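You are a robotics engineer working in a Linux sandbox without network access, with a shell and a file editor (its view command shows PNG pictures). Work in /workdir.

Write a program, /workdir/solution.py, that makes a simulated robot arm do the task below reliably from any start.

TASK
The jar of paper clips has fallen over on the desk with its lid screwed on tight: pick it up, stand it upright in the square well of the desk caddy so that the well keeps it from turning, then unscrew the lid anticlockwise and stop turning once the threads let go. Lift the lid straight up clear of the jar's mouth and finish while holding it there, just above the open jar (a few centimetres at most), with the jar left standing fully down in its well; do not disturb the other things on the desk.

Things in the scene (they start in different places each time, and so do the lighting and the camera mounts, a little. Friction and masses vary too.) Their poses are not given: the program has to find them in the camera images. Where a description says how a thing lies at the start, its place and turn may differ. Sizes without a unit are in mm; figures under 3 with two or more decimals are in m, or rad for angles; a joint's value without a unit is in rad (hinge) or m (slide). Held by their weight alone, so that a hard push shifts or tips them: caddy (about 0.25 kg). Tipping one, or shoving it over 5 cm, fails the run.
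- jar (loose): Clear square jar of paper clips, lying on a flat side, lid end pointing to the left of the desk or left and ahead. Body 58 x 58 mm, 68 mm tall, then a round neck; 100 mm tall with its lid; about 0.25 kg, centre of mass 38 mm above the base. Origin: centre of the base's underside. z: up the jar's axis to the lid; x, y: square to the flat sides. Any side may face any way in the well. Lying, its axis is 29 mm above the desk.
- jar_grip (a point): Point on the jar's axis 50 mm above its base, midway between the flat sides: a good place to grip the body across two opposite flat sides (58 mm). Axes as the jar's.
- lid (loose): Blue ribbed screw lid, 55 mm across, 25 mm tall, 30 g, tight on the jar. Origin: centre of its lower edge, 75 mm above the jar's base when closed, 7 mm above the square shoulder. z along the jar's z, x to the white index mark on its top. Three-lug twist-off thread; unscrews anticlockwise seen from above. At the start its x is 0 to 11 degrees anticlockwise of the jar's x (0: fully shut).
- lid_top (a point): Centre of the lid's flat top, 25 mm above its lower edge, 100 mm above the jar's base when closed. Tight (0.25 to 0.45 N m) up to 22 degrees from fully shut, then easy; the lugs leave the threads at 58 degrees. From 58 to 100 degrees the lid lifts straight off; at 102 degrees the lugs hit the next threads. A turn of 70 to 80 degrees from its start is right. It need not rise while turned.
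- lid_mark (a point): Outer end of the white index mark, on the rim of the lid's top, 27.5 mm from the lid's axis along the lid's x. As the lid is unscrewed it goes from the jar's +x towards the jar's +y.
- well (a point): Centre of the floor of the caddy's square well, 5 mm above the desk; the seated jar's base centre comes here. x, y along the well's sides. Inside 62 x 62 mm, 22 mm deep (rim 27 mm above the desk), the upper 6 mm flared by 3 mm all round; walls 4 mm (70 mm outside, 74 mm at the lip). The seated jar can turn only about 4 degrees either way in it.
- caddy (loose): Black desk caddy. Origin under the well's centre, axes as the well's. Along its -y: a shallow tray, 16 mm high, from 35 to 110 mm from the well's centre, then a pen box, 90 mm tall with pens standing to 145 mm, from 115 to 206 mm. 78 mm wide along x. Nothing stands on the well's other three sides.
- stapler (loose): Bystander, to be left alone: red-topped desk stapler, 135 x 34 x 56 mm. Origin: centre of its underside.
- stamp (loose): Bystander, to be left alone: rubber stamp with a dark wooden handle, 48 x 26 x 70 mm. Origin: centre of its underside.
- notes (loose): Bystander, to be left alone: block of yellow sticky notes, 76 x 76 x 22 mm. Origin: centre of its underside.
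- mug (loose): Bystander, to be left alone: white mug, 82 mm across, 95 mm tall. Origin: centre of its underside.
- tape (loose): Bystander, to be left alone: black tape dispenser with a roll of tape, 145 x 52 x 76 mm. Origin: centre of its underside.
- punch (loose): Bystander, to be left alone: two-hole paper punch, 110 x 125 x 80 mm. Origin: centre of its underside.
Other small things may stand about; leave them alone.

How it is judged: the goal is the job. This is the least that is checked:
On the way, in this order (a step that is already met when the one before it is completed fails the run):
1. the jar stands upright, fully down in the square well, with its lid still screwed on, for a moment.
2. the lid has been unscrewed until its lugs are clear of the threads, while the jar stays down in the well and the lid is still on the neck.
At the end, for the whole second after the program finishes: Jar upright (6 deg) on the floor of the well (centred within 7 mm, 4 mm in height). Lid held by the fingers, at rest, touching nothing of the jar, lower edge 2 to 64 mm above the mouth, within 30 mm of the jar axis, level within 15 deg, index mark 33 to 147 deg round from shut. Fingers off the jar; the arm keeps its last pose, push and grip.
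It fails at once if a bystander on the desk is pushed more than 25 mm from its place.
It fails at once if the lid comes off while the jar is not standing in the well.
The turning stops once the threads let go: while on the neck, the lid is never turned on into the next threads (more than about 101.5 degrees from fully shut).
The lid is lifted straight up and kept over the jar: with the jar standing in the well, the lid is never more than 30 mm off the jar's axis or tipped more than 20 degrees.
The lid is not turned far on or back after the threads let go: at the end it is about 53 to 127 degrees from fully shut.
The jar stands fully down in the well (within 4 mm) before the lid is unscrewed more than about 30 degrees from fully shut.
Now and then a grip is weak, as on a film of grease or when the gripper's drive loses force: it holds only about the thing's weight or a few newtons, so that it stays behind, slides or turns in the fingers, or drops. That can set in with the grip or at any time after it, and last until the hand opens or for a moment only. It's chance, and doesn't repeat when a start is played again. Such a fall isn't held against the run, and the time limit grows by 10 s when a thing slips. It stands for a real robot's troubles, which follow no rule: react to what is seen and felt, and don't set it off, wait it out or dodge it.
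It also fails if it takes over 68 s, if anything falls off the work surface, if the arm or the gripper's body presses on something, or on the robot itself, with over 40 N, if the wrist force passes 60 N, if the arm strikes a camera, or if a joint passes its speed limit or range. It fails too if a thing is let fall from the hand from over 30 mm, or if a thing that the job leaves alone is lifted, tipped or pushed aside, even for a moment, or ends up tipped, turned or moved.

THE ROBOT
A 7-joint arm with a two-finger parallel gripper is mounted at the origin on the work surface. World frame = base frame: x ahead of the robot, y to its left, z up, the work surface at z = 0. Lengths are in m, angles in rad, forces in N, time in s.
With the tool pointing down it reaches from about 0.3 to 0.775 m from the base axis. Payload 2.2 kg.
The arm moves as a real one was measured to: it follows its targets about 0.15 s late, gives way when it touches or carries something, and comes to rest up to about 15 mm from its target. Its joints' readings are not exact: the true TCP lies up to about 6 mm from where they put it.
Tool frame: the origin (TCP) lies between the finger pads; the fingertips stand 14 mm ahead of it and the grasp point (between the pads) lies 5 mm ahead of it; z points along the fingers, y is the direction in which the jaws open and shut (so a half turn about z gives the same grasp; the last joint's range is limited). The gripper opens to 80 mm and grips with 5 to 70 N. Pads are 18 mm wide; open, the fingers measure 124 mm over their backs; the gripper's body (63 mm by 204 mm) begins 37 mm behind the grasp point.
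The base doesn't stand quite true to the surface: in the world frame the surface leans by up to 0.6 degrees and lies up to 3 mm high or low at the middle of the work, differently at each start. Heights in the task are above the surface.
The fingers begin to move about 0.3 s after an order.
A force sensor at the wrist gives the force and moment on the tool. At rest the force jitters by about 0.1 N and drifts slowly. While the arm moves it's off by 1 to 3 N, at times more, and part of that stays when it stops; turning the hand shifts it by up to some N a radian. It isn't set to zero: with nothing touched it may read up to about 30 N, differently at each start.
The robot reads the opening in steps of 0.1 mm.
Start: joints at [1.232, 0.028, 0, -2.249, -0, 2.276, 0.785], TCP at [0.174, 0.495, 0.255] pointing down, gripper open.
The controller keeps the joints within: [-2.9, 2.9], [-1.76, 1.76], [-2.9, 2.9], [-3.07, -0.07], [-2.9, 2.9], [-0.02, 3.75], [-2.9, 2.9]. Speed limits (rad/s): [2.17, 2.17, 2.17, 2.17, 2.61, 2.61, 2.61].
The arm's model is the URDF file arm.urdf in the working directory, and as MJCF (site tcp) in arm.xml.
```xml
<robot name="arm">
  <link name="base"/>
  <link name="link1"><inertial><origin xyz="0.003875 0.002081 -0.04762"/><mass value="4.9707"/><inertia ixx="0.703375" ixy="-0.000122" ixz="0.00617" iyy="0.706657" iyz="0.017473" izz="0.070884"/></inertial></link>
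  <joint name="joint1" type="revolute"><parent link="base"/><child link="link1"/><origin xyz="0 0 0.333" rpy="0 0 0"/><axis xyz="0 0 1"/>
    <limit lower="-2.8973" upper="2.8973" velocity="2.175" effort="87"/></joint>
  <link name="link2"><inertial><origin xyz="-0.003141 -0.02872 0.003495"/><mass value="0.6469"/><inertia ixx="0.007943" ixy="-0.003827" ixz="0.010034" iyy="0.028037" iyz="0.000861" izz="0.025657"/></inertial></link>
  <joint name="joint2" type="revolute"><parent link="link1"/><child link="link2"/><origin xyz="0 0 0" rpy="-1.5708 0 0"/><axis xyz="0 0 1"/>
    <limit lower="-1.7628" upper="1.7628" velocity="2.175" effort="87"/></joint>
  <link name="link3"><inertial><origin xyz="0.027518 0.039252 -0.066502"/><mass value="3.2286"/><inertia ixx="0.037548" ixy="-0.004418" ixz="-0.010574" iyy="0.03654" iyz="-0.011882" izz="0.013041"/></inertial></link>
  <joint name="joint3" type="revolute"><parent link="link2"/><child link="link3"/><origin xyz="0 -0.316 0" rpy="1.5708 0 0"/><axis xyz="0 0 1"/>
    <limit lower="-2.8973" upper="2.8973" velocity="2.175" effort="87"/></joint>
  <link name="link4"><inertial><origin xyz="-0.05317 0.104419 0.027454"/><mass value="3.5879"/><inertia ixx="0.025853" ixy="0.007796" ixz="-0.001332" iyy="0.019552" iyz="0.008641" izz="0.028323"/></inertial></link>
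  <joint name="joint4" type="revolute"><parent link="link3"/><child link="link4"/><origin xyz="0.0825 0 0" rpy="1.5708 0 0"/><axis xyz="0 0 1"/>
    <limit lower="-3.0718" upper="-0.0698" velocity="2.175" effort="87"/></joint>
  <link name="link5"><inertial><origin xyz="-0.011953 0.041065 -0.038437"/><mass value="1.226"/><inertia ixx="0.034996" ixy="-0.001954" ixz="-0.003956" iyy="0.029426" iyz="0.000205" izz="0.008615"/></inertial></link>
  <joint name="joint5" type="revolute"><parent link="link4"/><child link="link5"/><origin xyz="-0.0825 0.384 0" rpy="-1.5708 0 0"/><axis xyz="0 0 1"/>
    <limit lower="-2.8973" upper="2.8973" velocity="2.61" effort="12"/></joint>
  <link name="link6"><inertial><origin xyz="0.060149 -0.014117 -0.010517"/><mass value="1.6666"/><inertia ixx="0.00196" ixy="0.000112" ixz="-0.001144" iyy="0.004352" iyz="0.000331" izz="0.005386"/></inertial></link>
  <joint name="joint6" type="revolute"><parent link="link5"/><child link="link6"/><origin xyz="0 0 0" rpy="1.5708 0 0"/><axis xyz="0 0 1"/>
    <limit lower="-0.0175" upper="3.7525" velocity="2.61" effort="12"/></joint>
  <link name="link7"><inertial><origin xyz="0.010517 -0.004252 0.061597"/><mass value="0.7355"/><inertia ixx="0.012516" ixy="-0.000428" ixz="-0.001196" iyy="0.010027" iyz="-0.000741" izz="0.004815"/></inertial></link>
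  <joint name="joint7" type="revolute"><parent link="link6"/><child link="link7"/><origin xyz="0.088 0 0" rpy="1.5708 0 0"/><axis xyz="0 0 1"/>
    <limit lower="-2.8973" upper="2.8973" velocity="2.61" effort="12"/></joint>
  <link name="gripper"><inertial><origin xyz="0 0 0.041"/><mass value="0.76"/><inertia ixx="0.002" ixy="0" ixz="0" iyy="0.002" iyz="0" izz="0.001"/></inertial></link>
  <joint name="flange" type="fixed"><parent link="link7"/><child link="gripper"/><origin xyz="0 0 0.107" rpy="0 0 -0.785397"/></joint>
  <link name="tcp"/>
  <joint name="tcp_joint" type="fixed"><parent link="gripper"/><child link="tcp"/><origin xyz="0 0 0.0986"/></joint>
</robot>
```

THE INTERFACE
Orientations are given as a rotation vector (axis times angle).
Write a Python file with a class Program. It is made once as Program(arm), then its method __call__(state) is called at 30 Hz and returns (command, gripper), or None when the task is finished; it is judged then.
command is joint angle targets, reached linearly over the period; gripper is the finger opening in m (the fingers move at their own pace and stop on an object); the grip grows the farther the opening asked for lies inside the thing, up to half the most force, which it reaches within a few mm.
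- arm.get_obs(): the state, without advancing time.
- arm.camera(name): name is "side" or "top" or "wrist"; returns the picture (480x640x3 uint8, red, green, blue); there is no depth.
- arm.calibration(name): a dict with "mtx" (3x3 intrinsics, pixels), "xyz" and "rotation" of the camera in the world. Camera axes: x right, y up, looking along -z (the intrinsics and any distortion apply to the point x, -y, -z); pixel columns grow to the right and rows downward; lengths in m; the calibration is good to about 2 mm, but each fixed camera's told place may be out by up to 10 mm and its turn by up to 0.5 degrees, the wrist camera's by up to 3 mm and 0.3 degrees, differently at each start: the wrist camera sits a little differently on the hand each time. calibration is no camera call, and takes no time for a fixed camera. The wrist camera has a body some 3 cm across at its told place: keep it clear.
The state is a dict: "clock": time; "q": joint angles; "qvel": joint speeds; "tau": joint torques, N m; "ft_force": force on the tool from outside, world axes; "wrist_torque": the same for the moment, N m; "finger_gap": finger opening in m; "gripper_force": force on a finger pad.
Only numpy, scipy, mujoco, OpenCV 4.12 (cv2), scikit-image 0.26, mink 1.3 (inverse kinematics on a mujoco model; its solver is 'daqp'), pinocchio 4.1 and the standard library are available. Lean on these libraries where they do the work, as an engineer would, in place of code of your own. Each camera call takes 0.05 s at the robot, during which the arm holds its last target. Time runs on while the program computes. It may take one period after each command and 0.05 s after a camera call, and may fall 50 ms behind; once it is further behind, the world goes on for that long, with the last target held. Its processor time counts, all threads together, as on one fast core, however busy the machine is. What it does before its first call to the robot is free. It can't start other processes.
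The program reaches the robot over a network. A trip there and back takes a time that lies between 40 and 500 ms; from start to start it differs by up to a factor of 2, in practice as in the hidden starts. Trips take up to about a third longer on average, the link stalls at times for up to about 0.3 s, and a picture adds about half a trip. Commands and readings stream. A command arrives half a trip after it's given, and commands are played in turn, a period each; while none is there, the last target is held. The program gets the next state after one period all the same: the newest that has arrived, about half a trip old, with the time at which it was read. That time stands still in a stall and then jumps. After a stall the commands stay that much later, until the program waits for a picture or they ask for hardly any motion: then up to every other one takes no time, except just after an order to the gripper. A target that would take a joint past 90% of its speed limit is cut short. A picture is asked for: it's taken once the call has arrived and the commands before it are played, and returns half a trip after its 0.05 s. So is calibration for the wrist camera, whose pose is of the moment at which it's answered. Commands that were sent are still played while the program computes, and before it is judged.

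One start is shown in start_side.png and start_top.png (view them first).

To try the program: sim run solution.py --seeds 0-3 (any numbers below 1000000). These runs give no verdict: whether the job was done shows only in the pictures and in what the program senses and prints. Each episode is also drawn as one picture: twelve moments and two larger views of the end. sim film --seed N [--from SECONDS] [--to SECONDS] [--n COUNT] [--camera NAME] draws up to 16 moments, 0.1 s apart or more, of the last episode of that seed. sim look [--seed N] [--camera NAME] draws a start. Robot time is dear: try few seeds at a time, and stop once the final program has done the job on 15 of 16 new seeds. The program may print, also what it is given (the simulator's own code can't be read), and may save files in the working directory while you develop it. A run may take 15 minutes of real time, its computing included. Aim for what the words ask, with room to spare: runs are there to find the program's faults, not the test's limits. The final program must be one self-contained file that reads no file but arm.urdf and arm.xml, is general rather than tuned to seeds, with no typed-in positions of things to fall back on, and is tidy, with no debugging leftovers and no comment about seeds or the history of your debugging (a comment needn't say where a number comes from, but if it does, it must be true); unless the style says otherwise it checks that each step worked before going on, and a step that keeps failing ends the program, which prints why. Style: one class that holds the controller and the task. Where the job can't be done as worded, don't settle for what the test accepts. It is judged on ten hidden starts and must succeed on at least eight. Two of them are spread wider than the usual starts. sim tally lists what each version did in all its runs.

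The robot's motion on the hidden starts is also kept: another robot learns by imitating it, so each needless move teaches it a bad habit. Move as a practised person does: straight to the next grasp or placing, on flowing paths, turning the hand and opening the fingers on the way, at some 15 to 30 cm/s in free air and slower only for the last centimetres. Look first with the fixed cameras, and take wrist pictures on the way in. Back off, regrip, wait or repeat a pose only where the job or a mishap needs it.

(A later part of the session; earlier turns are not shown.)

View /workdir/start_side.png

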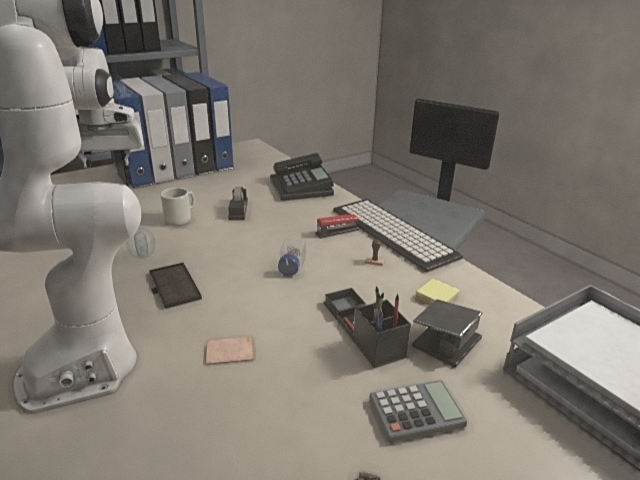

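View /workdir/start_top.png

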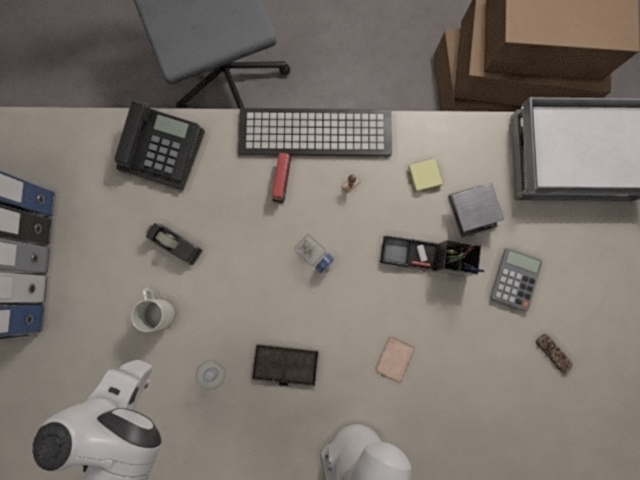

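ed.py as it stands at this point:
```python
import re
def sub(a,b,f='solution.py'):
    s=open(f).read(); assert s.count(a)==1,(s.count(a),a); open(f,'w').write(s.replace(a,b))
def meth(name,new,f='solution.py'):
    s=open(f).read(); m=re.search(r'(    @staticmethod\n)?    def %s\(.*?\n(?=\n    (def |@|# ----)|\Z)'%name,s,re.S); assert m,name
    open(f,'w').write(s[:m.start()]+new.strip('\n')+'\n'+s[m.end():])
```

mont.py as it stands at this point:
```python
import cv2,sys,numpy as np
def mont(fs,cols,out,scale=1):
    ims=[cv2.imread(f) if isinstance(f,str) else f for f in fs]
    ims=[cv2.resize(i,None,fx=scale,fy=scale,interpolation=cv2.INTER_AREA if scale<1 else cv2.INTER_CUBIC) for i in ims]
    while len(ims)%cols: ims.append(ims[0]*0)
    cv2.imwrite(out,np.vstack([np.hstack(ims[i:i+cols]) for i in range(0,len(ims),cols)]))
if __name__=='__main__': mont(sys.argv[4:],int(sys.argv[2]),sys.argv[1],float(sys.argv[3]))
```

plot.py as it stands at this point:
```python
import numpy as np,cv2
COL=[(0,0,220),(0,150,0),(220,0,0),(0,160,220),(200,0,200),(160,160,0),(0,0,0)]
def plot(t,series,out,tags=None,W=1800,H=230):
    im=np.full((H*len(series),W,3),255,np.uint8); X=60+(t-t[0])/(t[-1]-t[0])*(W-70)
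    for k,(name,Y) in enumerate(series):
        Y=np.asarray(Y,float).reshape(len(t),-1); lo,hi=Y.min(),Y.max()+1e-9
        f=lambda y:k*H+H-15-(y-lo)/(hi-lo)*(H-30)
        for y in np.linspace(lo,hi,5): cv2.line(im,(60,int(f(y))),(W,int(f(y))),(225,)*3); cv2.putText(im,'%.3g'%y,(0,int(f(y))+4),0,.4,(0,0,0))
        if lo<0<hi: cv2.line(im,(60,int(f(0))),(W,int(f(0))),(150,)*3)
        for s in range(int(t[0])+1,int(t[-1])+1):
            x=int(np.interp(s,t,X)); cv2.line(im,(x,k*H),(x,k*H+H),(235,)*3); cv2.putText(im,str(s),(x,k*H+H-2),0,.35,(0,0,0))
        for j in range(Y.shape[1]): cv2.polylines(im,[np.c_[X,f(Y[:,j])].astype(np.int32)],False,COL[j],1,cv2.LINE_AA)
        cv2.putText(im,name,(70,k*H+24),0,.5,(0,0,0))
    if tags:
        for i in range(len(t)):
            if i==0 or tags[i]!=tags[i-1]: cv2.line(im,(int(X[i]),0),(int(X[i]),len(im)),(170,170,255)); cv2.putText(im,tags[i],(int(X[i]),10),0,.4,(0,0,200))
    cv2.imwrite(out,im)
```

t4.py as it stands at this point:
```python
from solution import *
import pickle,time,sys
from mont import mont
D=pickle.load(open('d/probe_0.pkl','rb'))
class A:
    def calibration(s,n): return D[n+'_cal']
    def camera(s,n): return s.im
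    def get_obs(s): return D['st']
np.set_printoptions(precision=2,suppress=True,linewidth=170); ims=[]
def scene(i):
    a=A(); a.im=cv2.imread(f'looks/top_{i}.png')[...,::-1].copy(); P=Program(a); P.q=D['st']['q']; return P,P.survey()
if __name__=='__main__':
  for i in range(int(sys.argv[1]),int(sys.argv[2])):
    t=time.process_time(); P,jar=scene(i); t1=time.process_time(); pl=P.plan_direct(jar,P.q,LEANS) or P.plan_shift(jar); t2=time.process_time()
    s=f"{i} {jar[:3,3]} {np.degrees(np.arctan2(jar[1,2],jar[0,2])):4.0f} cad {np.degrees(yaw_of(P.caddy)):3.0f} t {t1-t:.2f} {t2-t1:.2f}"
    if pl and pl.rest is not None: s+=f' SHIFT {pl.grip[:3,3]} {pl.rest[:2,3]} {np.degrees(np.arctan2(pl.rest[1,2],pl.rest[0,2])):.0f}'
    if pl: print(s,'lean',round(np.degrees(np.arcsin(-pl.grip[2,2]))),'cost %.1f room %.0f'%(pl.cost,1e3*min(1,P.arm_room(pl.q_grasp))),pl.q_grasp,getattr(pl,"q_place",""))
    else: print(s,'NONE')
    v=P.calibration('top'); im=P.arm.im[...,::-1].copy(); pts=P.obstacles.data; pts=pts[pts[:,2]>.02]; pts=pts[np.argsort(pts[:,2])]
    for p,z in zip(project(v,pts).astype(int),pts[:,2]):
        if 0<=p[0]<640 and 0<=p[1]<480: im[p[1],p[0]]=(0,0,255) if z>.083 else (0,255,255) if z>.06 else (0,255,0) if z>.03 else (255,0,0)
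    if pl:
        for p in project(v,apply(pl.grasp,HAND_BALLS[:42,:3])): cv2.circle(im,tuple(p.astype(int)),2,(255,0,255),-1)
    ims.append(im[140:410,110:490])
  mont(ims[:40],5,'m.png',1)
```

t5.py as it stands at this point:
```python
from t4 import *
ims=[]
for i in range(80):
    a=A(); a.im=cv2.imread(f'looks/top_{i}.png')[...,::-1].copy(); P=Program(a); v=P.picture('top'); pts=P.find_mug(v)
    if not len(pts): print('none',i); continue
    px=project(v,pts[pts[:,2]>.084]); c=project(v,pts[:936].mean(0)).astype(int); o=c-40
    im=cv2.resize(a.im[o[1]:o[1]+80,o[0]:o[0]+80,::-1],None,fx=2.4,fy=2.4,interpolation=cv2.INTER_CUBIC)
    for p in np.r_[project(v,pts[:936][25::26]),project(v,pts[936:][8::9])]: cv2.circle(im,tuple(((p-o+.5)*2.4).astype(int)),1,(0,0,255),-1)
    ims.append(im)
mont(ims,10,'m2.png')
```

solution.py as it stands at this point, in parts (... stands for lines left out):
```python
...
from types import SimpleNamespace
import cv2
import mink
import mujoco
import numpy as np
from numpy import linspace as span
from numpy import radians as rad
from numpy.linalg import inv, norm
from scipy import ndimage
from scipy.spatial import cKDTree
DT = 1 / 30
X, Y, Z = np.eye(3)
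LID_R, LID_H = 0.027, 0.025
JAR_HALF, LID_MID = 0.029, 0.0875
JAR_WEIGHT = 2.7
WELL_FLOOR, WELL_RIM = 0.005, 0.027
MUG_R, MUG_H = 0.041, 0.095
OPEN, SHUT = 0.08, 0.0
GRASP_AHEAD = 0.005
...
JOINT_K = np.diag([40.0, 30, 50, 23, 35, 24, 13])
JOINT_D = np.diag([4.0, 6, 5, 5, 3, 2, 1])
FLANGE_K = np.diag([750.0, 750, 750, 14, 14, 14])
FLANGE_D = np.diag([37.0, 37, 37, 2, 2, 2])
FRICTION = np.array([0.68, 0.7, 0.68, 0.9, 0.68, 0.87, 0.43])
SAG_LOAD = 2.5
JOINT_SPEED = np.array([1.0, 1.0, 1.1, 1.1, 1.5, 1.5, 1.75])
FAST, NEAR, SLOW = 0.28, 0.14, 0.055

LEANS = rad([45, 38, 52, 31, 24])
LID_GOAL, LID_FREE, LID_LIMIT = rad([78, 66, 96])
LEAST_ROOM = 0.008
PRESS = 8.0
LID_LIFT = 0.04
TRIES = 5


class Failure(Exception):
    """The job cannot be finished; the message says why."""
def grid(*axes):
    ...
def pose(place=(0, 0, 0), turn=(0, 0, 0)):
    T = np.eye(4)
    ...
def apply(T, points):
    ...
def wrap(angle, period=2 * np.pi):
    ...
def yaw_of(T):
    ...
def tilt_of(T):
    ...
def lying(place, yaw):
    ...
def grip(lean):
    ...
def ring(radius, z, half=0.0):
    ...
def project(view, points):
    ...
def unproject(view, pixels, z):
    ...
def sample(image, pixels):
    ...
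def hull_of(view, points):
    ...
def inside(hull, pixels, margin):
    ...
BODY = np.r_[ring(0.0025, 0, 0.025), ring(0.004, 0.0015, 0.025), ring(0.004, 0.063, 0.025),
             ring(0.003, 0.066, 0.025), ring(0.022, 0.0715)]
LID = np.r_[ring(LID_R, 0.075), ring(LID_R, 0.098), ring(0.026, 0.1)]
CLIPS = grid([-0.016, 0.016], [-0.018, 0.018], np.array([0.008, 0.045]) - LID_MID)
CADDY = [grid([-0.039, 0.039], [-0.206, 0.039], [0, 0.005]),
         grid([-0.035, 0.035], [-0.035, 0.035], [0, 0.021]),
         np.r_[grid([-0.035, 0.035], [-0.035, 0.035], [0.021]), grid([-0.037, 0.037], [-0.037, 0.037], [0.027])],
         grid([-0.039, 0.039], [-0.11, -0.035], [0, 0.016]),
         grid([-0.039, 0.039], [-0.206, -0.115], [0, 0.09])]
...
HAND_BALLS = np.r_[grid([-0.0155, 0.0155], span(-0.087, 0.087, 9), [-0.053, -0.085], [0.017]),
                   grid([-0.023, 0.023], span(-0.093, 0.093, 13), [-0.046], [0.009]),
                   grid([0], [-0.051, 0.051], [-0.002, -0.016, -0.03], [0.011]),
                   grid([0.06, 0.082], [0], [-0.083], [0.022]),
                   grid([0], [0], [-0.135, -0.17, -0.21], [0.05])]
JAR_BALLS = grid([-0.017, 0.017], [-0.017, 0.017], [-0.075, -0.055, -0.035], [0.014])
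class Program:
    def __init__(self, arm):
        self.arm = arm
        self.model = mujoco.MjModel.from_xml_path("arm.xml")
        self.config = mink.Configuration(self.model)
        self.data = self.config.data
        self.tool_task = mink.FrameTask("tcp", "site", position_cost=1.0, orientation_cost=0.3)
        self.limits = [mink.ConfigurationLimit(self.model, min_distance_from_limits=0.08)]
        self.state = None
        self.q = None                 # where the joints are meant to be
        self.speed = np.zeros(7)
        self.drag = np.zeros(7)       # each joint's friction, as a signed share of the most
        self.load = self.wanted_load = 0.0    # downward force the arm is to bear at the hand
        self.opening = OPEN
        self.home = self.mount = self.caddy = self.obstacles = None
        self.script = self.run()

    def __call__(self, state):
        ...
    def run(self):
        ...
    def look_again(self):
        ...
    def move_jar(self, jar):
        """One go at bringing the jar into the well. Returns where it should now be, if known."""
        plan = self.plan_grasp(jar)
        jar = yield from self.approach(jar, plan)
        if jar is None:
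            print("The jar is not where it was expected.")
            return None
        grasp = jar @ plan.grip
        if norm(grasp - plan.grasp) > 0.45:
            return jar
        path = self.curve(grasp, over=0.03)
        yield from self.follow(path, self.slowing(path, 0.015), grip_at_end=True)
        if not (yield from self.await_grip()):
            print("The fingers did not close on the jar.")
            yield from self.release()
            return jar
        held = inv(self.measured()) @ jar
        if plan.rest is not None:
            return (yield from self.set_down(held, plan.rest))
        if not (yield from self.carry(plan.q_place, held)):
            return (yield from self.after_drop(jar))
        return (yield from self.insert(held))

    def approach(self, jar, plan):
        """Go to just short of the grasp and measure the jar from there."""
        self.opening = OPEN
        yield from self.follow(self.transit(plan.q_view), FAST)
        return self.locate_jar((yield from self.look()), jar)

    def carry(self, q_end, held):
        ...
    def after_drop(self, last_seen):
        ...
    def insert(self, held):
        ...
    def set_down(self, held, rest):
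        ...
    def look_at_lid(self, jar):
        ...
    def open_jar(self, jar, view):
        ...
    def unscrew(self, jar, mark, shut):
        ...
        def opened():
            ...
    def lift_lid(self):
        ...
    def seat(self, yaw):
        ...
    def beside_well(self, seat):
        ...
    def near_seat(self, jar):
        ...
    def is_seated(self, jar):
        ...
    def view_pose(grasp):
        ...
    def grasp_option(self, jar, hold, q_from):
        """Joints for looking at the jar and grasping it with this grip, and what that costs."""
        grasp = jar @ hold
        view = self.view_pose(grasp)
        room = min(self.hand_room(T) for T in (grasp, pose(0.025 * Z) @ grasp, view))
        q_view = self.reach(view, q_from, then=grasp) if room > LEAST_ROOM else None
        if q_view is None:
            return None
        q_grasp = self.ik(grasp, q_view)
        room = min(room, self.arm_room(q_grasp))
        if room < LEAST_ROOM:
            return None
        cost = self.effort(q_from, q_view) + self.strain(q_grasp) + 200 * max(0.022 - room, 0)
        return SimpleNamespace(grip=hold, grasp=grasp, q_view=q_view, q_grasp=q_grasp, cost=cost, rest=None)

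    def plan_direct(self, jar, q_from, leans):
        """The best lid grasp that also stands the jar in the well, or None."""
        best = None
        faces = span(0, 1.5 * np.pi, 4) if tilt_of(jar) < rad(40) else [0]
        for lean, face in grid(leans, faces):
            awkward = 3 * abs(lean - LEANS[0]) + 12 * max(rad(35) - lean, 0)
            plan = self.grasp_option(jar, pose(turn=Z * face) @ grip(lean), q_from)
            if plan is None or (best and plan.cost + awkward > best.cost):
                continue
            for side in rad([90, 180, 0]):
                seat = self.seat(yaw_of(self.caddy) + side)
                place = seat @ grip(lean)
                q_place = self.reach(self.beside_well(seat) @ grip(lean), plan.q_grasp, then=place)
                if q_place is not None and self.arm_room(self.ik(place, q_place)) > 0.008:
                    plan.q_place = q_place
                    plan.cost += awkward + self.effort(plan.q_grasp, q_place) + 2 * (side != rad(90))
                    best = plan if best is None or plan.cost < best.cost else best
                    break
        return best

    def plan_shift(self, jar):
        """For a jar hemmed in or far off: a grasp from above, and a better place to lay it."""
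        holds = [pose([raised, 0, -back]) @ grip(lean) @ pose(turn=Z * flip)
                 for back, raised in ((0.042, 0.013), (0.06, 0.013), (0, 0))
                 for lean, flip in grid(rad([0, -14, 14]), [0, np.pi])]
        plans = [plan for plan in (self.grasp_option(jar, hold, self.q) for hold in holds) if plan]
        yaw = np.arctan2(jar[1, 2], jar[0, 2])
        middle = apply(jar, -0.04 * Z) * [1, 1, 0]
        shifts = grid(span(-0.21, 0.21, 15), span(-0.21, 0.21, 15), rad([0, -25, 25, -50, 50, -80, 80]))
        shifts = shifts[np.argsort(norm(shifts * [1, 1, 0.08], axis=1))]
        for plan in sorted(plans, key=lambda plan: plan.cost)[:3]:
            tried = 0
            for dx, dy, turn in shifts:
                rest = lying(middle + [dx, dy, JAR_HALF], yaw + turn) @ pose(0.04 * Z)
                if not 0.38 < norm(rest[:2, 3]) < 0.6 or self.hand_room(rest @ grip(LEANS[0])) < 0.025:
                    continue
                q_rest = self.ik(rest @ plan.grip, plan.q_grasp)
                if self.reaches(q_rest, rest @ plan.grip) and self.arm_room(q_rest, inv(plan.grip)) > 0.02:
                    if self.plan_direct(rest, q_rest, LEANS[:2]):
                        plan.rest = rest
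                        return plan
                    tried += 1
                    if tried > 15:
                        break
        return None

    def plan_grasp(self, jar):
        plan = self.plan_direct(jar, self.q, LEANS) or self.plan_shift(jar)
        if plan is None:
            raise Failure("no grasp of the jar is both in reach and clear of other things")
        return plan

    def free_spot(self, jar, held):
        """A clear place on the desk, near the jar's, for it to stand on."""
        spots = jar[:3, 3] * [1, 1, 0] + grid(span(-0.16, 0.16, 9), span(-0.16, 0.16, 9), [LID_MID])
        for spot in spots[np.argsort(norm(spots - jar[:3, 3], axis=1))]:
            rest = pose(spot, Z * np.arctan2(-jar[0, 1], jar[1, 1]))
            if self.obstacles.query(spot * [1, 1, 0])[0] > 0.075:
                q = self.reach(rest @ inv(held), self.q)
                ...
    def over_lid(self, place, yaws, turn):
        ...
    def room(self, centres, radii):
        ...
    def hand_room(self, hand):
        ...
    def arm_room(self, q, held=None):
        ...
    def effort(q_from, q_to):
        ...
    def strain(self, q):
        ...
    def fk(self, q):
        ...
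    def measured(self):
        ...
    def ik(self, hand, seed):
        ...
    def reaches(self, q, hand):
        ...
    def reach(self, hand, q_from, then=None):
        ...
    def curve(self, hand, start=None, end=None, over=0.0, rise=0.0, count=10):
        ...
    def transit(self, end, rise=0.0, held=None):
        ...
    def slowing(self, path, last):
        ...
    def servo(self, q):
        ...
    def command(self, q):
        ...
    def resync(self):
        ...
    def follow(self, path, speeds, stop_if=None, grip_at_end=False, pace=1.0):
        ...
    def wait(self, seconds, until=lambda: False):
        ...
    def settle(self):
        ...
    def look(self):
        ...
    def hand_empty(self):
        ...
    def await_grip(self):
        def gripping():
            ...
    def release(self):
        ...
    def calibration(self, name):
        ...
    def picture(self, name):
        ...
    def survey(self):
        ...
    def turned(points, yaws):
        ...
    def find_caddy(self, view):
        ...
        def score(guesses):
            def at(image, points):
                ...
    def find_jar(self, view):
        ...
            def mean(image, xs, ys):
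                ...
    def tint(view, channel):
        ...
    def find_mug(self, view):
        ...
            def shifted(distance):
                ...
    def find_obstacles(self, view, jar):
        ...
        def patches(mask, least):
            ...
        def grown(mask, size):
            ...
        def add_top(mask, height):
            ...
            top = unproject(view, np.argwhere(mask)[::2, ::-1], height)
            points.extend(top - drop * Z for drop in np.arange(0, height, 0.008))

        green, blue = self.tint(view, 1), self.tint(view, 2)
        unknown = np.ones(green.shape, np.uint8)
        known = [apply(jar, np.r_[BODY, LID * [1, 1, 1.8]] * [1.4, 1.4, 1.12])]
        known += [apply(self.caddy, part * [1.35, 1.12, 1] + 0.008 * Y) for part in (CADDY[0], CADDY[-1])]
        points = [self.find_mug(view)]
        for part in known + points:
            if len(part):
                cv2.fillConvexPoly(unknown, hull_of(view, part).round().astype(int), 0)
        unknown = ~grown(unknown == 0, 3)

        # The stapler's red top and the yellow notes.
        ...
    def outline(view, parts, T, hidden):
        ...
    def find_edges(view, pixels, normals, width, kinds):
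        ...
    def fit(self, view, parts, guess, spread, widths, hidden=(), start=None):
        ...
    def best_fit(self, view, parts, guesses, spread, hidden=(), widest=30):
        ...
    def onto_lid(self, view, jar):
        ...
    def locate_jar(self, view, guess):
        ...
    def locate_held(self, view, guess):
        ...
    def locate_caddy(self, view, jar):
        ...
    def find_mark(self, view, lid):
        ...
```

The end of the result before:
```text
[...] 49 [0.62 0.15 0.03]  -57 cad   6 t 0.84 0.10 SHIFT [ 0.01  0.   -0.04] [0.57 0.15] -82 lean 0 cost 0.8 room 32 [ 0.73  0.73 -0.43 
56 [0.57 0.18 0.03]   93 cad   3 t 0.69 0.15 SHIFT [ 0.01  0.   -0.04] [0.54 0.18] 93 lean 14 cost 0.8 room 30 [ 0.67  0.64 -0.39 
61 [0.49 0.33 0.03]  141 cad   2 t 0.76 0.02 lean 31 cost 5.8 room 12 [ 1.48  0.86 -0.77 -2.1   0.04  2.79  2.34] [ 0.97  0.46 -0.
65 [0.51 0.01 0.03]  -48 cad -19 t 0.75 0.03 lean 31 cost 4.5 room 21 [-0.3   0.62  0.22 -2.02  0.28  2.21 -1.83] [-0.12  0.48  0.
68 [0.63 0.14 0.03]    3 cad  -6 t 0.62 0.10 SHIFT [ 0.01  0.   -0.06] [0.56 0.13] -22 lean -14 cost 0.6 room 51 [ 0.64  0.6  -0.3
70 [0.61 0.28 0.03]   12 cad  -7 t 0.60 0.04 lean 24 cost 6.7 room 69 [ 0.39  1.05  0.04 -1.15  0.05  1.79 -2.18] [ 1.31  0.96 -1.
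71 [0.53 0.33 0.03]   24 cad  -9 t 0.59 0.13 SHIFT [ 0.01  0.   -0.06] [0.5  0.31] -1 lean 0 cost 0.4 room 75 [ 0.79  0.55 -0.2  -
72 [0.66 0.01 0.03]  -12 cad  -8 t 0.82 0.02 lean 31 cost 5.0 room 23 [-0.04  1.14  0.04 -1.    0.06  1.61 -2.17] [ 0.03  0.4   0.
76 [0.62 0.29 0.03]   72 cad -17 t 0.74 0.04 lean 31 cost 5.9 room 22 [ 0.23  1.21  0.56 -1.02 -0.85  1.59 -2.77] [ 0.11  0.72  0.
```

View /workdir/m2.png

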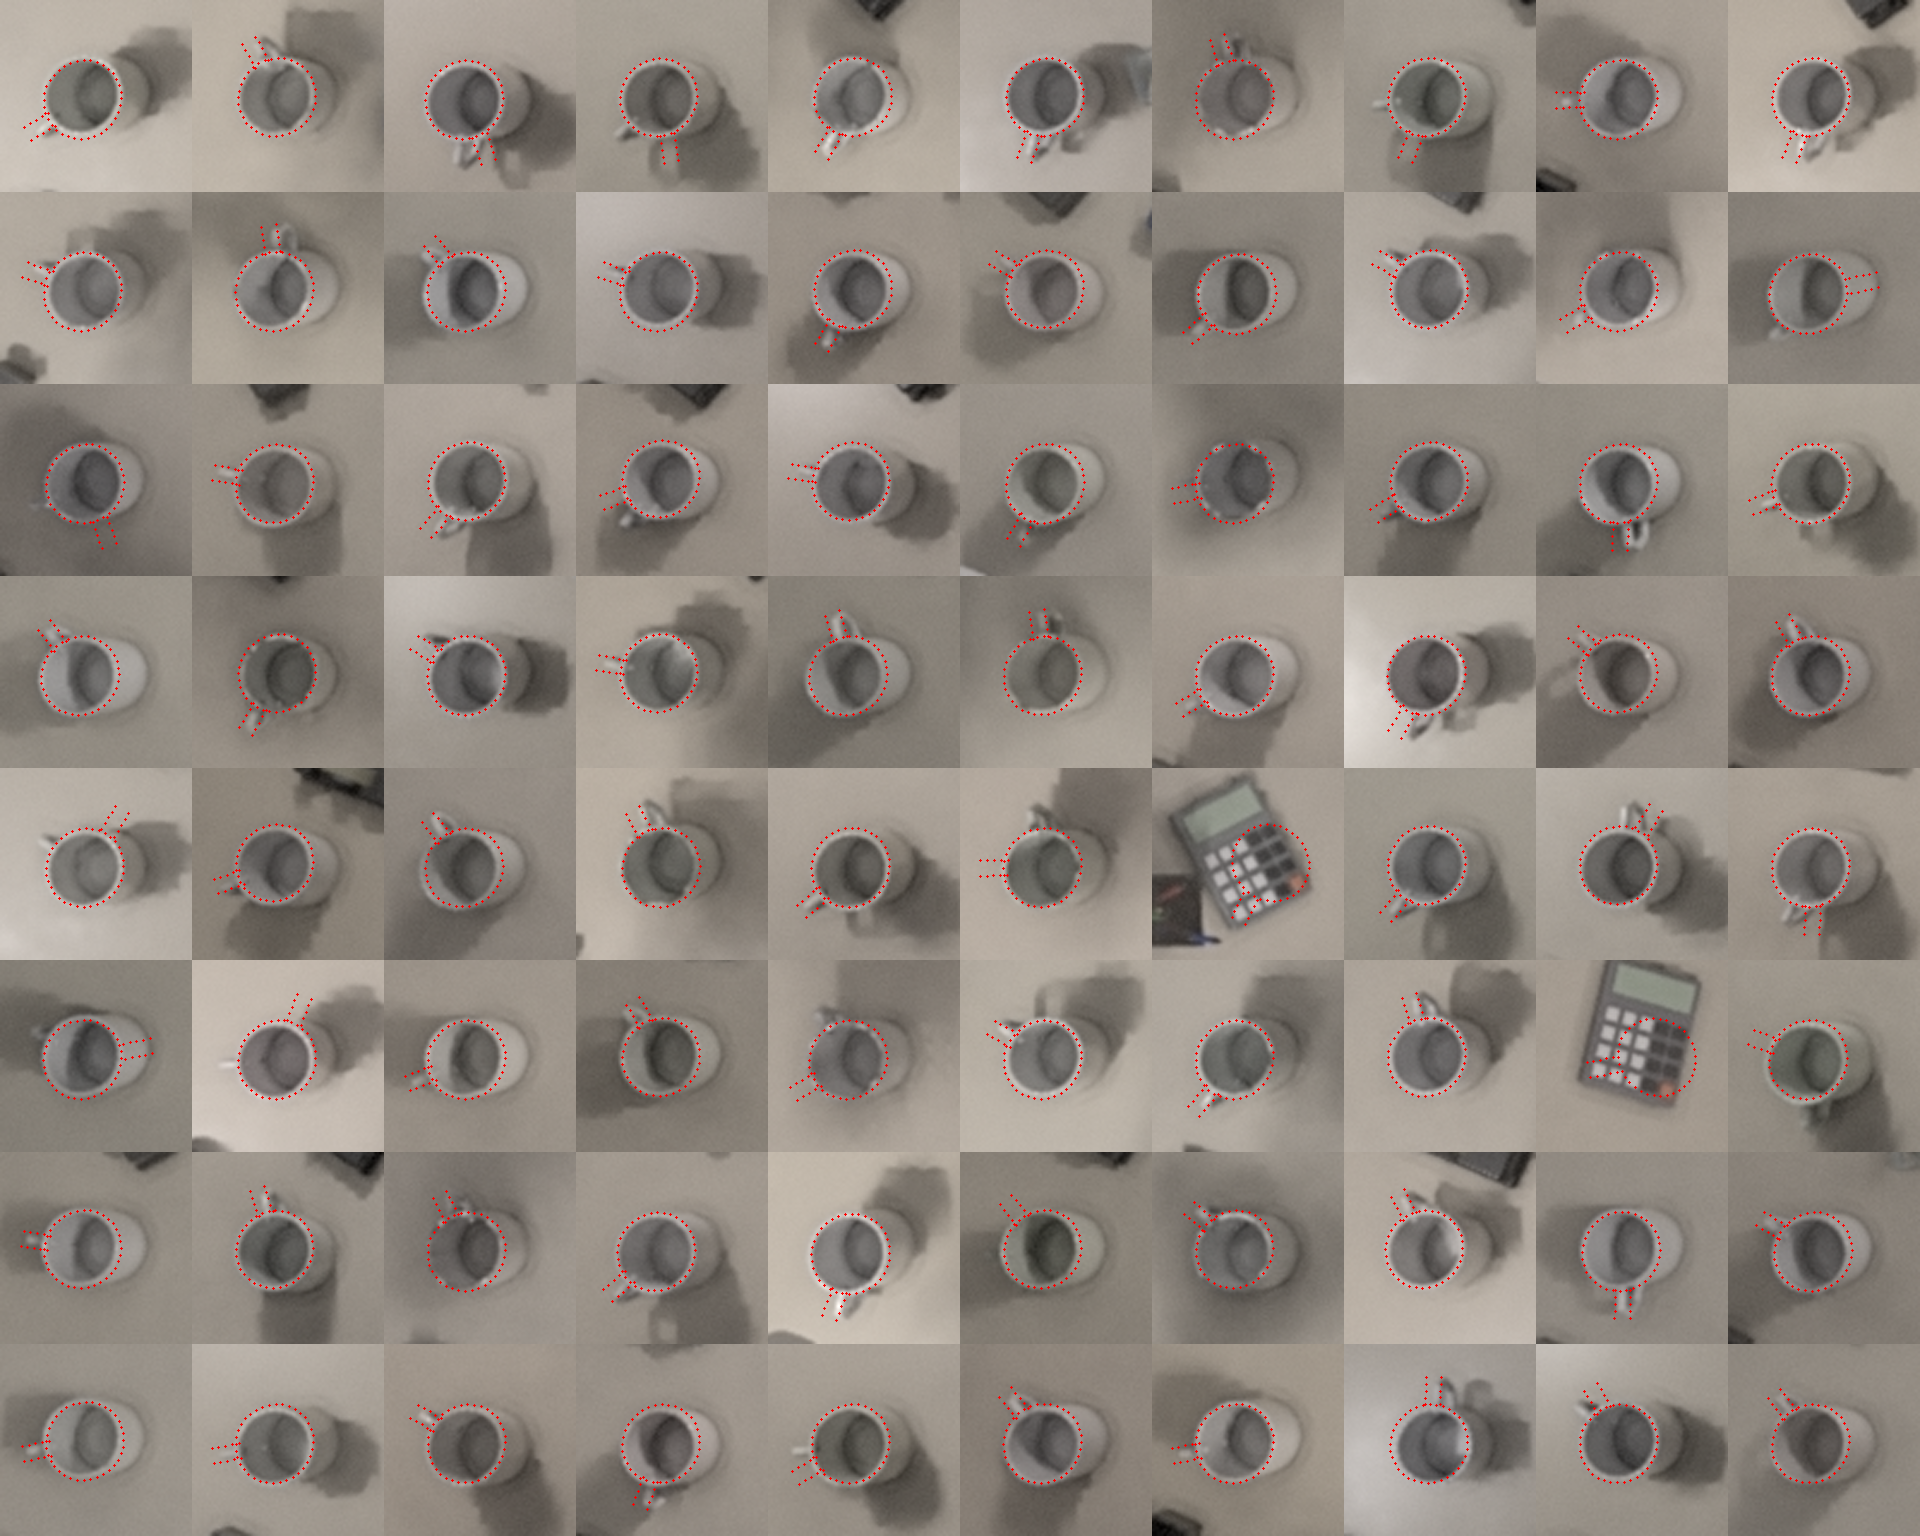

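```bash
cd /workdir; python - <<'E'
from ed import *
meth('find_mug','''
    def find_mug(self, view, tint):
        """Points that fill the mug: the best plain ring of its rim's size, and the handle beside it."""
        tone = cv2.GaussianBlur(np.log(view.image.astype(np.float32).mean(2) + 15), (0, 0), 0.7)
        detail = np.abs(tone - cv2.GaussianBlur(tone, (0, 0), 2.5))
        radius = MUG_R * view.focal[0] / (view.pose[2, 3] - MUG_H)
        bearings = rad(np.arange(0, 360, 12))
        votes = -0.5 * cv2.blur(detail, (17, 17))
        for spoke in np.c_[np.sin(bearings), np.cos(bearings)]:
            within, rim, without = (np.roll(tone, np.round((radius + r) * spoke).astype(int), (0, 1))
                                    for r in (-3.3, -0.8, 1.7))
            votes += (np.clip(rim - within, -0.1, 0.1) + np.clip(rim - without, -0.03, 0.06)) / len(bearings)
        pixels = np.argwhere(votes > 0.005)[:, ::-1]
        tops = unproject(view, pixels, MUG_H)
        near = (tops[:, 0] > 0.22) & (norm(tops[:, :2], axis=1) < 0.95)
        if not near.any():
            return np.empty((0, 3))
        base = tops[near][votes[pixels[near, 1], pixels[near, 0]].argmax()] * [1, 1, 0]
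        body = base + self.turned(grid([0.02, MUG_R], [0], span(0, MUG_H, 13)), bearings).reshape(-1, 3)
        signs = cv2.fillConvexPoly(detail + tint, hull_of(view, body).round().astype(int), 0)
        handles = base + self.turned(grid(span(0.05, 0.064, 4), [0], [0.075]), bearings)
        side = bearings[sample(signs, project(view, handles)).mean(1).argmax()]
        handle = grid(span(MUG_R, 0.07, 5), [-0.008, 0.008], span(0.015, 0.085, 9))
        return np.r_[body, apply(pose(base, Z * side), handle)]
''')
sub("self.find_mug(view)]","self.find_mug(view, np.minimum(np.abs(blue), 0.05))]")
meth('plan_direct','''
    def plan_direct(self, jar, q_from, leans, rolls):
        """The best lid grasp that also stands the jar in the well, or None."""
        best = None
        standing = tilt_of(jar) < rad(40)
        for lean, roll in grid(leans, span(0, 1.5 * np.pi, 4) if standing else rolls):
            facing = jar @ pose(turn=Z * roll * standing)
            roll *= not standing
            hold = pose(turn=Z * roll) @ pose(0.01 * abs(roll) * X) @ grip(lean)
            awkward = 3 * abs(lean - LEANS[0]) + 12 * max(rad(35) - lean, 0) + 6 * abs(roll)
            if best and awkward + 1 > best.cost:
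                continue
            plan = self.grasp_option(facing, hold, q_from)
            if plan is None or (best and plan.cost + awkward > best.cost):
                continue
            for side in rad([90, 180, 0]):
                seat = self.seat(yaw_of(self.caddy) + side)
                plan.q_place = self.reach(self.beside_well(seat) @ hold, plan.q_grasp, then=seat @ hold)
                if plan.q_place is not None and self.arm_room(self.ik(seat @ hold, plan.q_place)) > self.least_room:
                    plan.cost += awkward + self.effort(plan.q_grasp, plan.q_place) + 2 * (side != rad(90))
                    best = plan if best is None or plan.cost < best.cost else best
                    break
        return best
''')
sub("SimpleNamespace(grip=hold, grasp=grasp, q_view=q_view, q_grasp=q_grasp, cost=cost, rest=None)","SimpleNamespace(jar=jar, grip=hold, q_view=q_view, q_grasp=q_grasp, cost=cost, rest=None)")
sub("""        holds = [pose([raised, 0, -back]) @ grip(lean) @ pose(turn=Z * flip)
                 for back, raised in ((0.042, 0.013), (0.06, 0.013), (0, 0))
                 for lean, flip in grid(rad([0, -14, 14]), [0, np.pi])]
        plans = [plan for plan in (self.grasp_option(jar, hold, self.q) for hold in holds) if plan]
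""","""        on_body = [pose([0.013, 0, -back]) for back in (0.042, 0.06)]
        on_lid = [pose(turn=Z * roll) @ pose(0.01 * abs(roll) * X) for roll in rad([0, -15, 15])]
        for places in (on_body, on_lid):
            holds = [place @ grip(lean) @ pose(turn=Z * flip)
                     for place in places for lean, flip in grid(rad([0, -14, 14]), [0, np.pi])]
            plans = [plan for plan in (self.grasp_option(jar, hold, self.q) for hold in holds) if plan]
            if plans:
                break
""")
sub("self.plan_direct(rest, q_rest, LEANS[:2])","self.plan_direct(rest, q_rest, LEANS[:2], [0])")
meth('plan_grasp','''
    def plan_grasp(self, jar):
        for self.least_room in (0.008, 0.002):
            plan = self.plan_direct(jar, self.q, LEANS, ROLLS) or self.plan_shift(jar)
            if plan:
                return plan
        raise Failure("no grasp of the jar is both in reach and clear of other things")
''')
s=open('solution.py').read().replace("LEAST_ROOM = 0.008\n","").replace("LEAST_ROOM","self.least_room").replace("LEANS = rad([45, 38, 52, 31, 24])\n","LEANS = rad([45, 38, 52, 31, 24])\nROLLS = rad([0, -12, 12])\n").replace("self.caddy = self.obstacles = None","self.caddy = self.obstacles = self.least_room = None")
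open('solution.py','w').write(s)
sub("jar = yield from self.approach(jar, plan)","jar = yield from self.approach(plan)")
sub("def approach(self, jar, plan)","def approach(self, plan)")
sub("self.locate_jar((yield from self.look()), jar)","self.locate_jar((yield from self.look()), plan.jar)")
sub("""        grasp = jar @ plan.grip
        if norm(grasp - plan.grasp) > 0.45:
            return jar
        path = self.curve(grasp, over=0.03)""","""        moved = inv(plan.jar) @ jar
        if norm(moved[:3, 3]) > 0.035 or np.trace(moved[:3, :3]) < 1 + 2 * np.cos(rad(20)):
            return jar
        path = self.curve(jar @ plan.grip, over=0.03)""")
sub("pl=P.plan_direct(jar,P.q,LEANS) or P.plan_shift(jar)","pl=P.plan_grasp(jar)",'t4.py')
sub("pl.grasp,","pl.jar@pl.grip,",'t4.py')
sub("'cost %.1f","'roll %.0f'%np.degrees(np.arcsin(pl.grip[0,1])),'cost %.1f",'t4.py')
sub("P.find_mug(v)","P.find_mug(v,np.minimum(np.abs(P.tint(v,2)),.05))",'t5.py')
s=open('t5.py').read().replace('936','780'); open('t5.py','w').write(s)
E
python t5.py; python t4.py 0 80 > o.txt; grep -c NONE o.txt; grep -c SHIFT o.txt; grep -E "NONE|SHIFT|lean (24|31)|roll -?12" o.txt | cut -c1-140
cat > devtail.py <<'E'


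import pickle as _pk, inspect as _in, time as _tm
_Base = Program
class Program(_Base):
    def __init__(s, arm):
        s.LOG=[]; s.PICS=[]; s.FITS=[]; super().__init__(arm); np.set_printoptions(precision=1,suppress=True,linewidth=170)
    def where(s):
        g=s.script; n=[]
        while g is not None and hasattr(g,'gi_code'): n.append(g.gi_code.co_name); g=g.gi_yieldfrom
        return '.'.join(n[-2:]) 
    def __call__(s, st):
        try: r=super().__call__(st)
        except Exception:
            import traceback; print(traceback.format_exc()); r=None
        if r is None:
            id='%d'%int(abs(s.LOG[0]['ft_force'][0])*1000) if s.LOG else 'x'
            _pk.dump((s.LOG,s.PICS,s.FITS),open(f'd/run_{id}.pkl','wb')); print('id',id)
        else: s.LOG.append(dict(st,ref=s.q.copy(),cmd=r[0],op=r[1],tag=s.where()))
        return r
    def picture(s,name):
        v=super().picture(name); s.PICS.append(dict(image=v.image,pose=v.pose,focal=v.focal,centre=v.centre,name=name,st=s.state,ref=s.q))
        if name=='wrist': print('%.1f pic%d err'%(s.state['clock'],len(s.PICS)-1),1e3*(s.measured()-s.fk(s.q))[:3,3],'v %.3f'%np.abs(s.state['qvel']).max())
        return v
    def best_fit(s,view,parts,guesses,spread,hidden=(),widest=30):
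        T,q=super().best_fit(view,parts,guesses,spread,hidden,widest); s.FITS.append(dict(pic=len(s.PICS)-1,caddy=parts is CADDY,T=T,q=q,guesses=guesses,hidden=hidden,n=len(parts),lid=parts[0] is LID))
        h=inv(s.measured())@T
        print('    ','caddy' if parts is CADDY else 'jar  ','q %.2f'%q,1e3*T[:3,3],'tilt %.1f yaw %.1f'%(np.degrees(tilt_of(T)),np.degrees(yaw_of(T))),'' if parts is CADDY else f'inhand {1e3*h[:3,3]} lean {np.degrees(np.arcsin(-h[2,2])):.1f} skew {np.degrees(h[1,2]):.1f}')
        return T,q
    def find_mark(s,view,lid):
        m=super().find_mark(view,lid); print('     mark',None if m is None else round(np.degrees(wrap(m-yaw_of(s.caddy))),1)); return m
    def plan_grasp(s,jar):
        p=super().plan_grasp(jar); print('plan',1e3*jar[:3,3],'lean %.0f roll %.0f'%(np.degrees(np.arcsin(-p.grip[2,2])),np.degrees(np.arcsin(p.grip[0,1]))),'room %.0f'%(1e3*min(1,s.arm_room(p.q_grasp))),'SHIFT' if p.rest is not None else ''); return p
    def await_grip(s):
        r=yield from super().await_grip(); print('%.1f grip'%s.state['clock'],r,'%.1f mm %.0f N'%(1e3*s.state['finger_gap'],s.state['gripper_force']),'err',1e3*(s.measured()-s.fk(s.q))[:3,3]); return r
E
cat > go.sh <<'E'
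cat solution.py devtail.py > dev.py; sim run dev.py --seeds $1
E
cat > show.py <<'E'
import pickle,sys
from solution import *
from mont import mont
from plot import plot
def load(id):
    L,P,F=pickle.load(open(f'd/run_{id}.pkl','rb')); V=[SimpleNamespace(**p) for p in P]
    for v in V:
        r,g,b=cv2.split(cv2.log(v.image.astype(np.float32)+15)); v.tones=cv2.GaussianBlur(cv2.merge([(r+g+b)/3,b-r]),(0,0),1.1)
    return L,V,F
def draw(im,v,parts,T,hidden=()):
    pts,n,_=Program.outline(v,parts,T,hidden)
    for p in project(v,pts): cv2.circle(im,tuple((p*16).astype(int)),22,(255,255,0) if parts is CADDY else (0,255,0),-1,cv2.LINE_AA,4)
if __name__=='__main__':
  ims=[]
  for id in sys.argv[1:]:
    L,V,F=load(id)
    for i,v in enumerate(V):
        if v.name!='wrist': continue
        im=v.image[...,::-1].copy(); cv2.putText(im,f'{id}:{i}',(3,20),0,.7,(0,0,255),2)
        for f in F:
            if f['pic']==i: draw(im,v,CADDY if f['caddy'] else [LID] if f['lid'] else [BODY,LID],f['T'],f['hidden'])
        ims.append(im)
  mont(ims,3 if len(ims)<=9 else 5,'m.png',1 if len(ims)<=9 else .62)
  g=lambda k:np.array([l[k] for l in L]); P=Program(None); t=g('clock'); p=np.array([P.fk(q)[:3,3] for q in g('q')]); r=np.array([P.fk(q)[:3,3] for q in g('ref')])
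  vel=[]
  for q,v in zip(g('q'),g('qvel')): vel.append(norm(P.fk(q+v*1e-3)[:3,3]-P.fk(q)[:3,3])*1e3)
  plot(t,[('speed',vel),('z, ref',1e3*np.c_[p[:,2],r[:,2]]),('qvel',g('qvel')),('F',g('ft_force')-g('ft_force')[0]),('Mz',g('wrist_torque')[:,2]-g('wrist_torque')[0,2]),('gap/force',np.c_[g('finger_gap')*1e3,g('gripper_force')])],'m2.png',[l['tag'].split('.')[0][:9] for l in L],H=190)
E
sh go.sh 3-3
```

```text
0
5
1 [0.37 0.34 0.03]  177 cad   2 t 0.54 0.04 lean 38 roll -12 cost 6.9 room 12 [ 1.73  0.86 -0.79 -2.58  0.04  3.65  2.13] [ 0.86  0.92 -1.04
7 [0.59 0.33 0.03]    9 cad  -8 t 0.55 0.06 lean 31 roll 12 cost 7.3 room 16 [ 0.33  1.14  0.15 -1.01  0.18  1.66 -2.21] [ 1.06  1.08 -1.2  
9 [0.59 0.1  0.03]  -39 cad -14 t 0.53 0.04 lean 31 roll 0 cost 4.5 room 21 [-0.09  0.83  0.19 -1.61  0.24  2.02 -1.76] [ 0.03  0.54  0.23 -
10 [0.65 0.04 0.03]  -54 cad  -9 t 0.50 0.15 SHIFT [ 0.01  0.   -0.06] [0.58 0.15] -29 lean 0 roll -0 cost 0.8 room 57 [ 0.6   0.74 -0.46 -1
11 [0.58 0.26 0.03]  153 cad   2 t 0.52 0.05 lean 31 roll -12 cost 4.9 room 22 [ 1.06  0.85 -0.56 -2.11  0.24  3.27  1.82] [ 0.49  0.64 -0.6
12 [0.48 0.26 0.03] -156 cad   0 t 0.54 0.15 lean 31 roll 0 cost 3.9 room 38 [ 0.63  0.63 -0.13 -2.45 -0.03  3.61  0.94] [ 0.94  0.49 -0.81 
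14 [0.57 0.32 0.03]   30 cad -17 t 0.53 0.10 SHIFT [ 0.01  0.   -0.06] [0.51 0.29] 30 lean 0 roll -0 cost 0.5 room 38 [ 0.75  0.61 -0.22 -2.
15 [0.52 0.34 0.03]  159 cad  10 t 0.54 0.02 lean 24 roll -12 cost 7.5 room 17 [ 1.11  0.75 -0.44 -2.15  0.3   3.2   1.73] [ 0.76  0.74 -0.5
16 [0.38 0.3  0.03]  168 cad   8 t 0.45 0.04 lean 31 roll -12 cost 5.6 room 24 [ 1.58  0.73 -0.75 -2.63 -0.04  3.58  2.16] [ 1.49  0.72 -1.1
18 [0.64 0.16 0.03]  -12 cad   6 t 0.47 0.12 lean 31 roll 0 cost 4.9 room 35 [ 0.13  1.11  0.09 -1.06  0.12  1.67 -2.01] [-0.04  0.29 -0.03 
19 [0.6  0.27 0.03]   51 cad  -2 t 0.47 0.09 lean 38 roll -12 cost 5.2 room 37 [ 0.6   1.15 -0.12 -1.03 -0.28  1.59 -2.56] [ 1.19  0.71 -1.1
25 [0.6  0.04 0.03]  -36 cad   2 t 0.49 0.03 lean 31 roll 12 cost 8.5 room 9 [-0.27  0.83  0.25 -1.65  0.29  2.07 -2.05] [-0.03  0.26  0.3  
27 [0.62 0.27 0.03]  -15 cad -18 t 0.56 0.09 lean 31 roll 0 cost 4.4 room 27 [ 0.25  1.13  0.13 -1.03  0.18  1.7  -1.83] [ 0.95  1.02 -0.9  
29 [0.61 0.08 0.03] -102 cad   1 t 0.55 0.05 lean 45 roll 12 cost 4.4 room 22 [-0.08  0.69  0.1  -1.96  1.43  2.47 -1.93] [ 1.26  0.74 -1.21
32 [0.47 0.37 0.03]   75 cad   2 t 0.47 0.10 SHIFT [ 0.01  0.   -0.06] [0.46 0.33] 50 lean 14 roll -0 cost 0.5 room 61 [ 0.89  0.59 -0.26 -2
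33 [0.63 0.25 0.03]  -75 cad -14 t 0.53 0.05 lean 45 roll 12 cost 5.6 room 15 [ 0.19  0.85  0.05 -1.65  1.12  2.28 -1.78] [ 0.74  0.39 -0.44
34 [0.51 0.37 0.03]   24 cad   5 t 0.56 0.03 lean 31 roll 12 cost 8.4 room 11 [ 0.46  0.97  0.13 -1.33  0.15  1.78 -2.35] [ 1.37  1.08 -1.24
35 [0.59 0.14 0.03]   36 cad -13 t 0.42 0.07 lean 31 roll 0 cost 6.6 room 14 [-0.01  0.94  0.39 -1.44 -0.48  1.77 -2.44] [-0.    0.41  0.29 
37 [0.59 0.22 0.03]  -81 cad   7 t 0.52 0.13 SHIFT [ 0.01  0.   -0.06] [0.54 0.22] -106 lean -14 roll 0 cost 0.8 room 41 [ 0.62  0.76 -0.14 
39 [0.4  0.33 0.03]  165 cad   6 t 0.51 0.03 lean 31 roll -12 cost 8.0 room 8 [ 1.56  0.75 -0.71 -2.48  0.06  3.44  2.13] [ 1.33  0.83 -1.04
40 [0.6  0.06 0.03]  -96 cad  11 t 0.46 0.05 lean 45 roll 12 cost 5.9 room 15 [-0.11  0.68  0.07 -1.97  1.31  2.38 -1.95] [-0.19  0.08  0.42
41 [0.66 0.27 0.03]   36 cad  -9 t 0.50 0.09 SHIFT [ 0.01  0.   -0.06] [0.54 0.26] 86 lean -14 roll -0 cost 0.7 room 34 [ 0.66  0.72 -0.26 -
45 [0.61 0.18 0.03]   66 cad  11 t 0.51 0.04 lean 31 roll -12 cost 8.7 room 10 [ 0.17  0.89  0.31 -1.53 -0.81  1.94 -2.57] [ 0.12  0.38  0.2
49 [0.62 0.15 0.03]  -57 cad   6 t 0.65 0.05 lean 45 roll 12 cost 6.3 room 11 [ 0.15  0.9  -0.12 -1.55  0.93  1.92 -1.97] [ 1.    1.01 -1.13
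56 [0.57 0.18 0.03]   93 cad   3 t 0.50 0.06 lean 38 roll -12 cost 5.8 room 17 [ 1.45  1.22 -1.03 -1.92  0.49  2.42  2.69] [ 0.85  0.98 -0.9
61 [0.49 0.33 0.03]  141 cad   2 t 0.56 0.05 lean 31 roll -12 cost 5.8 room 19 [ 1.5   0.87 -0.78 -2.21  0.07  3.07  2.43] [ 1.15  0.68 -1. 
65 [0.51 0.01 0.03]  -48 cad -19 t 0.56 0.05 lean 45 roll -12 cost 4.0 room 28 [-0.25  0.79  0.15 -1.74  0.28  1.79 -1.69] [-0.28  0.44  0.3
68 [0.63 0.14 0.03]    3 cad  -6 t 0.45 0.04 lean 31 roll 12 cost 8.2 room 13 [ 0.08  1.04  0.12 -1.19  0.14  1.7  -2.36] [ 0.18  0.33  0.31
70 [0.61 0.28 0.03]   12 cad  -7 t 0.39 0.12 lean 31 roll 12 cost 6.5 room 53 [ 0.29  1.17  0.12 -0.95  0.14  1.6  -2.3 ] [ 0.01  0.22 -0.01
71 [0.53 0.33 0.03]   24 cad  -9 t 0.40 0.03 lean 31 roll 12 cost 7.9 room 13 [ 0.45  0.97  0.05 -1.33  0.18  1.75 -2.42] [ 1.51  0.91 -1.11
72 [0.66 0.01 0.03]  -12 cad  -8 t 0.61 0.06 lean 31 roll 0 cost 5.0 room 23 [-0.04  1.14  0.04 -1.    0.06  1.61 -2.17] [ 0.03  0.4   0.28 
76 [0.62 0.29 0.03]   72 cad -17 t 0.50 0.11 lean 38 roll -12 cost 5.4 room 43 [ 0.43  1.15  0.28 -1.05 -0.78  1.64 -2.66] [ 0.5   0.74 -0.3
seed 3: ran (18.3 s, 0.88 s of it while the program computed)
  peaks (forces smoothed over 0.04 s; joint_speed as a share of its limit): {'wrist_N': 9.62, 'joint_speed': 0.68}
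  printed:
    plan [469.4 117.7  29. ] lean 45 roll 0 room 100 
    4.0 pic1 err [-0.  -0.3  0.5] v 0.001
         jar   q 0.56 [466.8 123.9  16.2] tilt 93.1 yaw -39.6 inhand [-29.7   2.2  78.8] lean 41.9 skew 4.2
    5.6 grip True 54.6 mm 35 N err [0.  0.  0.1]
    8.1 pic2 err [0.5 0.4 0.6] v 0.004
         jar   q 0.68 [ 582.2 -160.8  139.5] tilt 4.9 yaw 95.0 inhand [ 4.9  0.4 -8.3] lean 49.8 skew -0.6
         caddy q 0.68 [ 589.4 -187.    -1.7] tilt 0.2 yaw 2.0 
    11.6 pic3 err [ 1.1 -0.1 -1.7] v 0.006
         jar   q 0.65 [ 588.8 -189.4   91.9] tilt 1.4 yaw 91.8 inhand [-2.6 -1.4 30.2] lean 88.7 skew -0.1
         caddy q 0.81 [ 589.4 -192.1    0.1] tilt 0.1 yaw 2.1 
         mark 90.8
    13.0 grip True 55.5 mm 35 N err [-1.1  0.2  0.5]
    15.5 pic4 err [-1.   0.1 -0. ] v 0.004
         caddy q 0.59 [ 591.8 -194.2   -5. ] tilt 0.1 yaw 1.7 
         mark 171.3
    16.9 pic5 err [ 0.6 -0.5 -2.2] v 0.001
    The lid is off and held above the jar.
    id 6333
seed 3 drawn, picture: /workdir/pics/film_6_3.png
1 run
```

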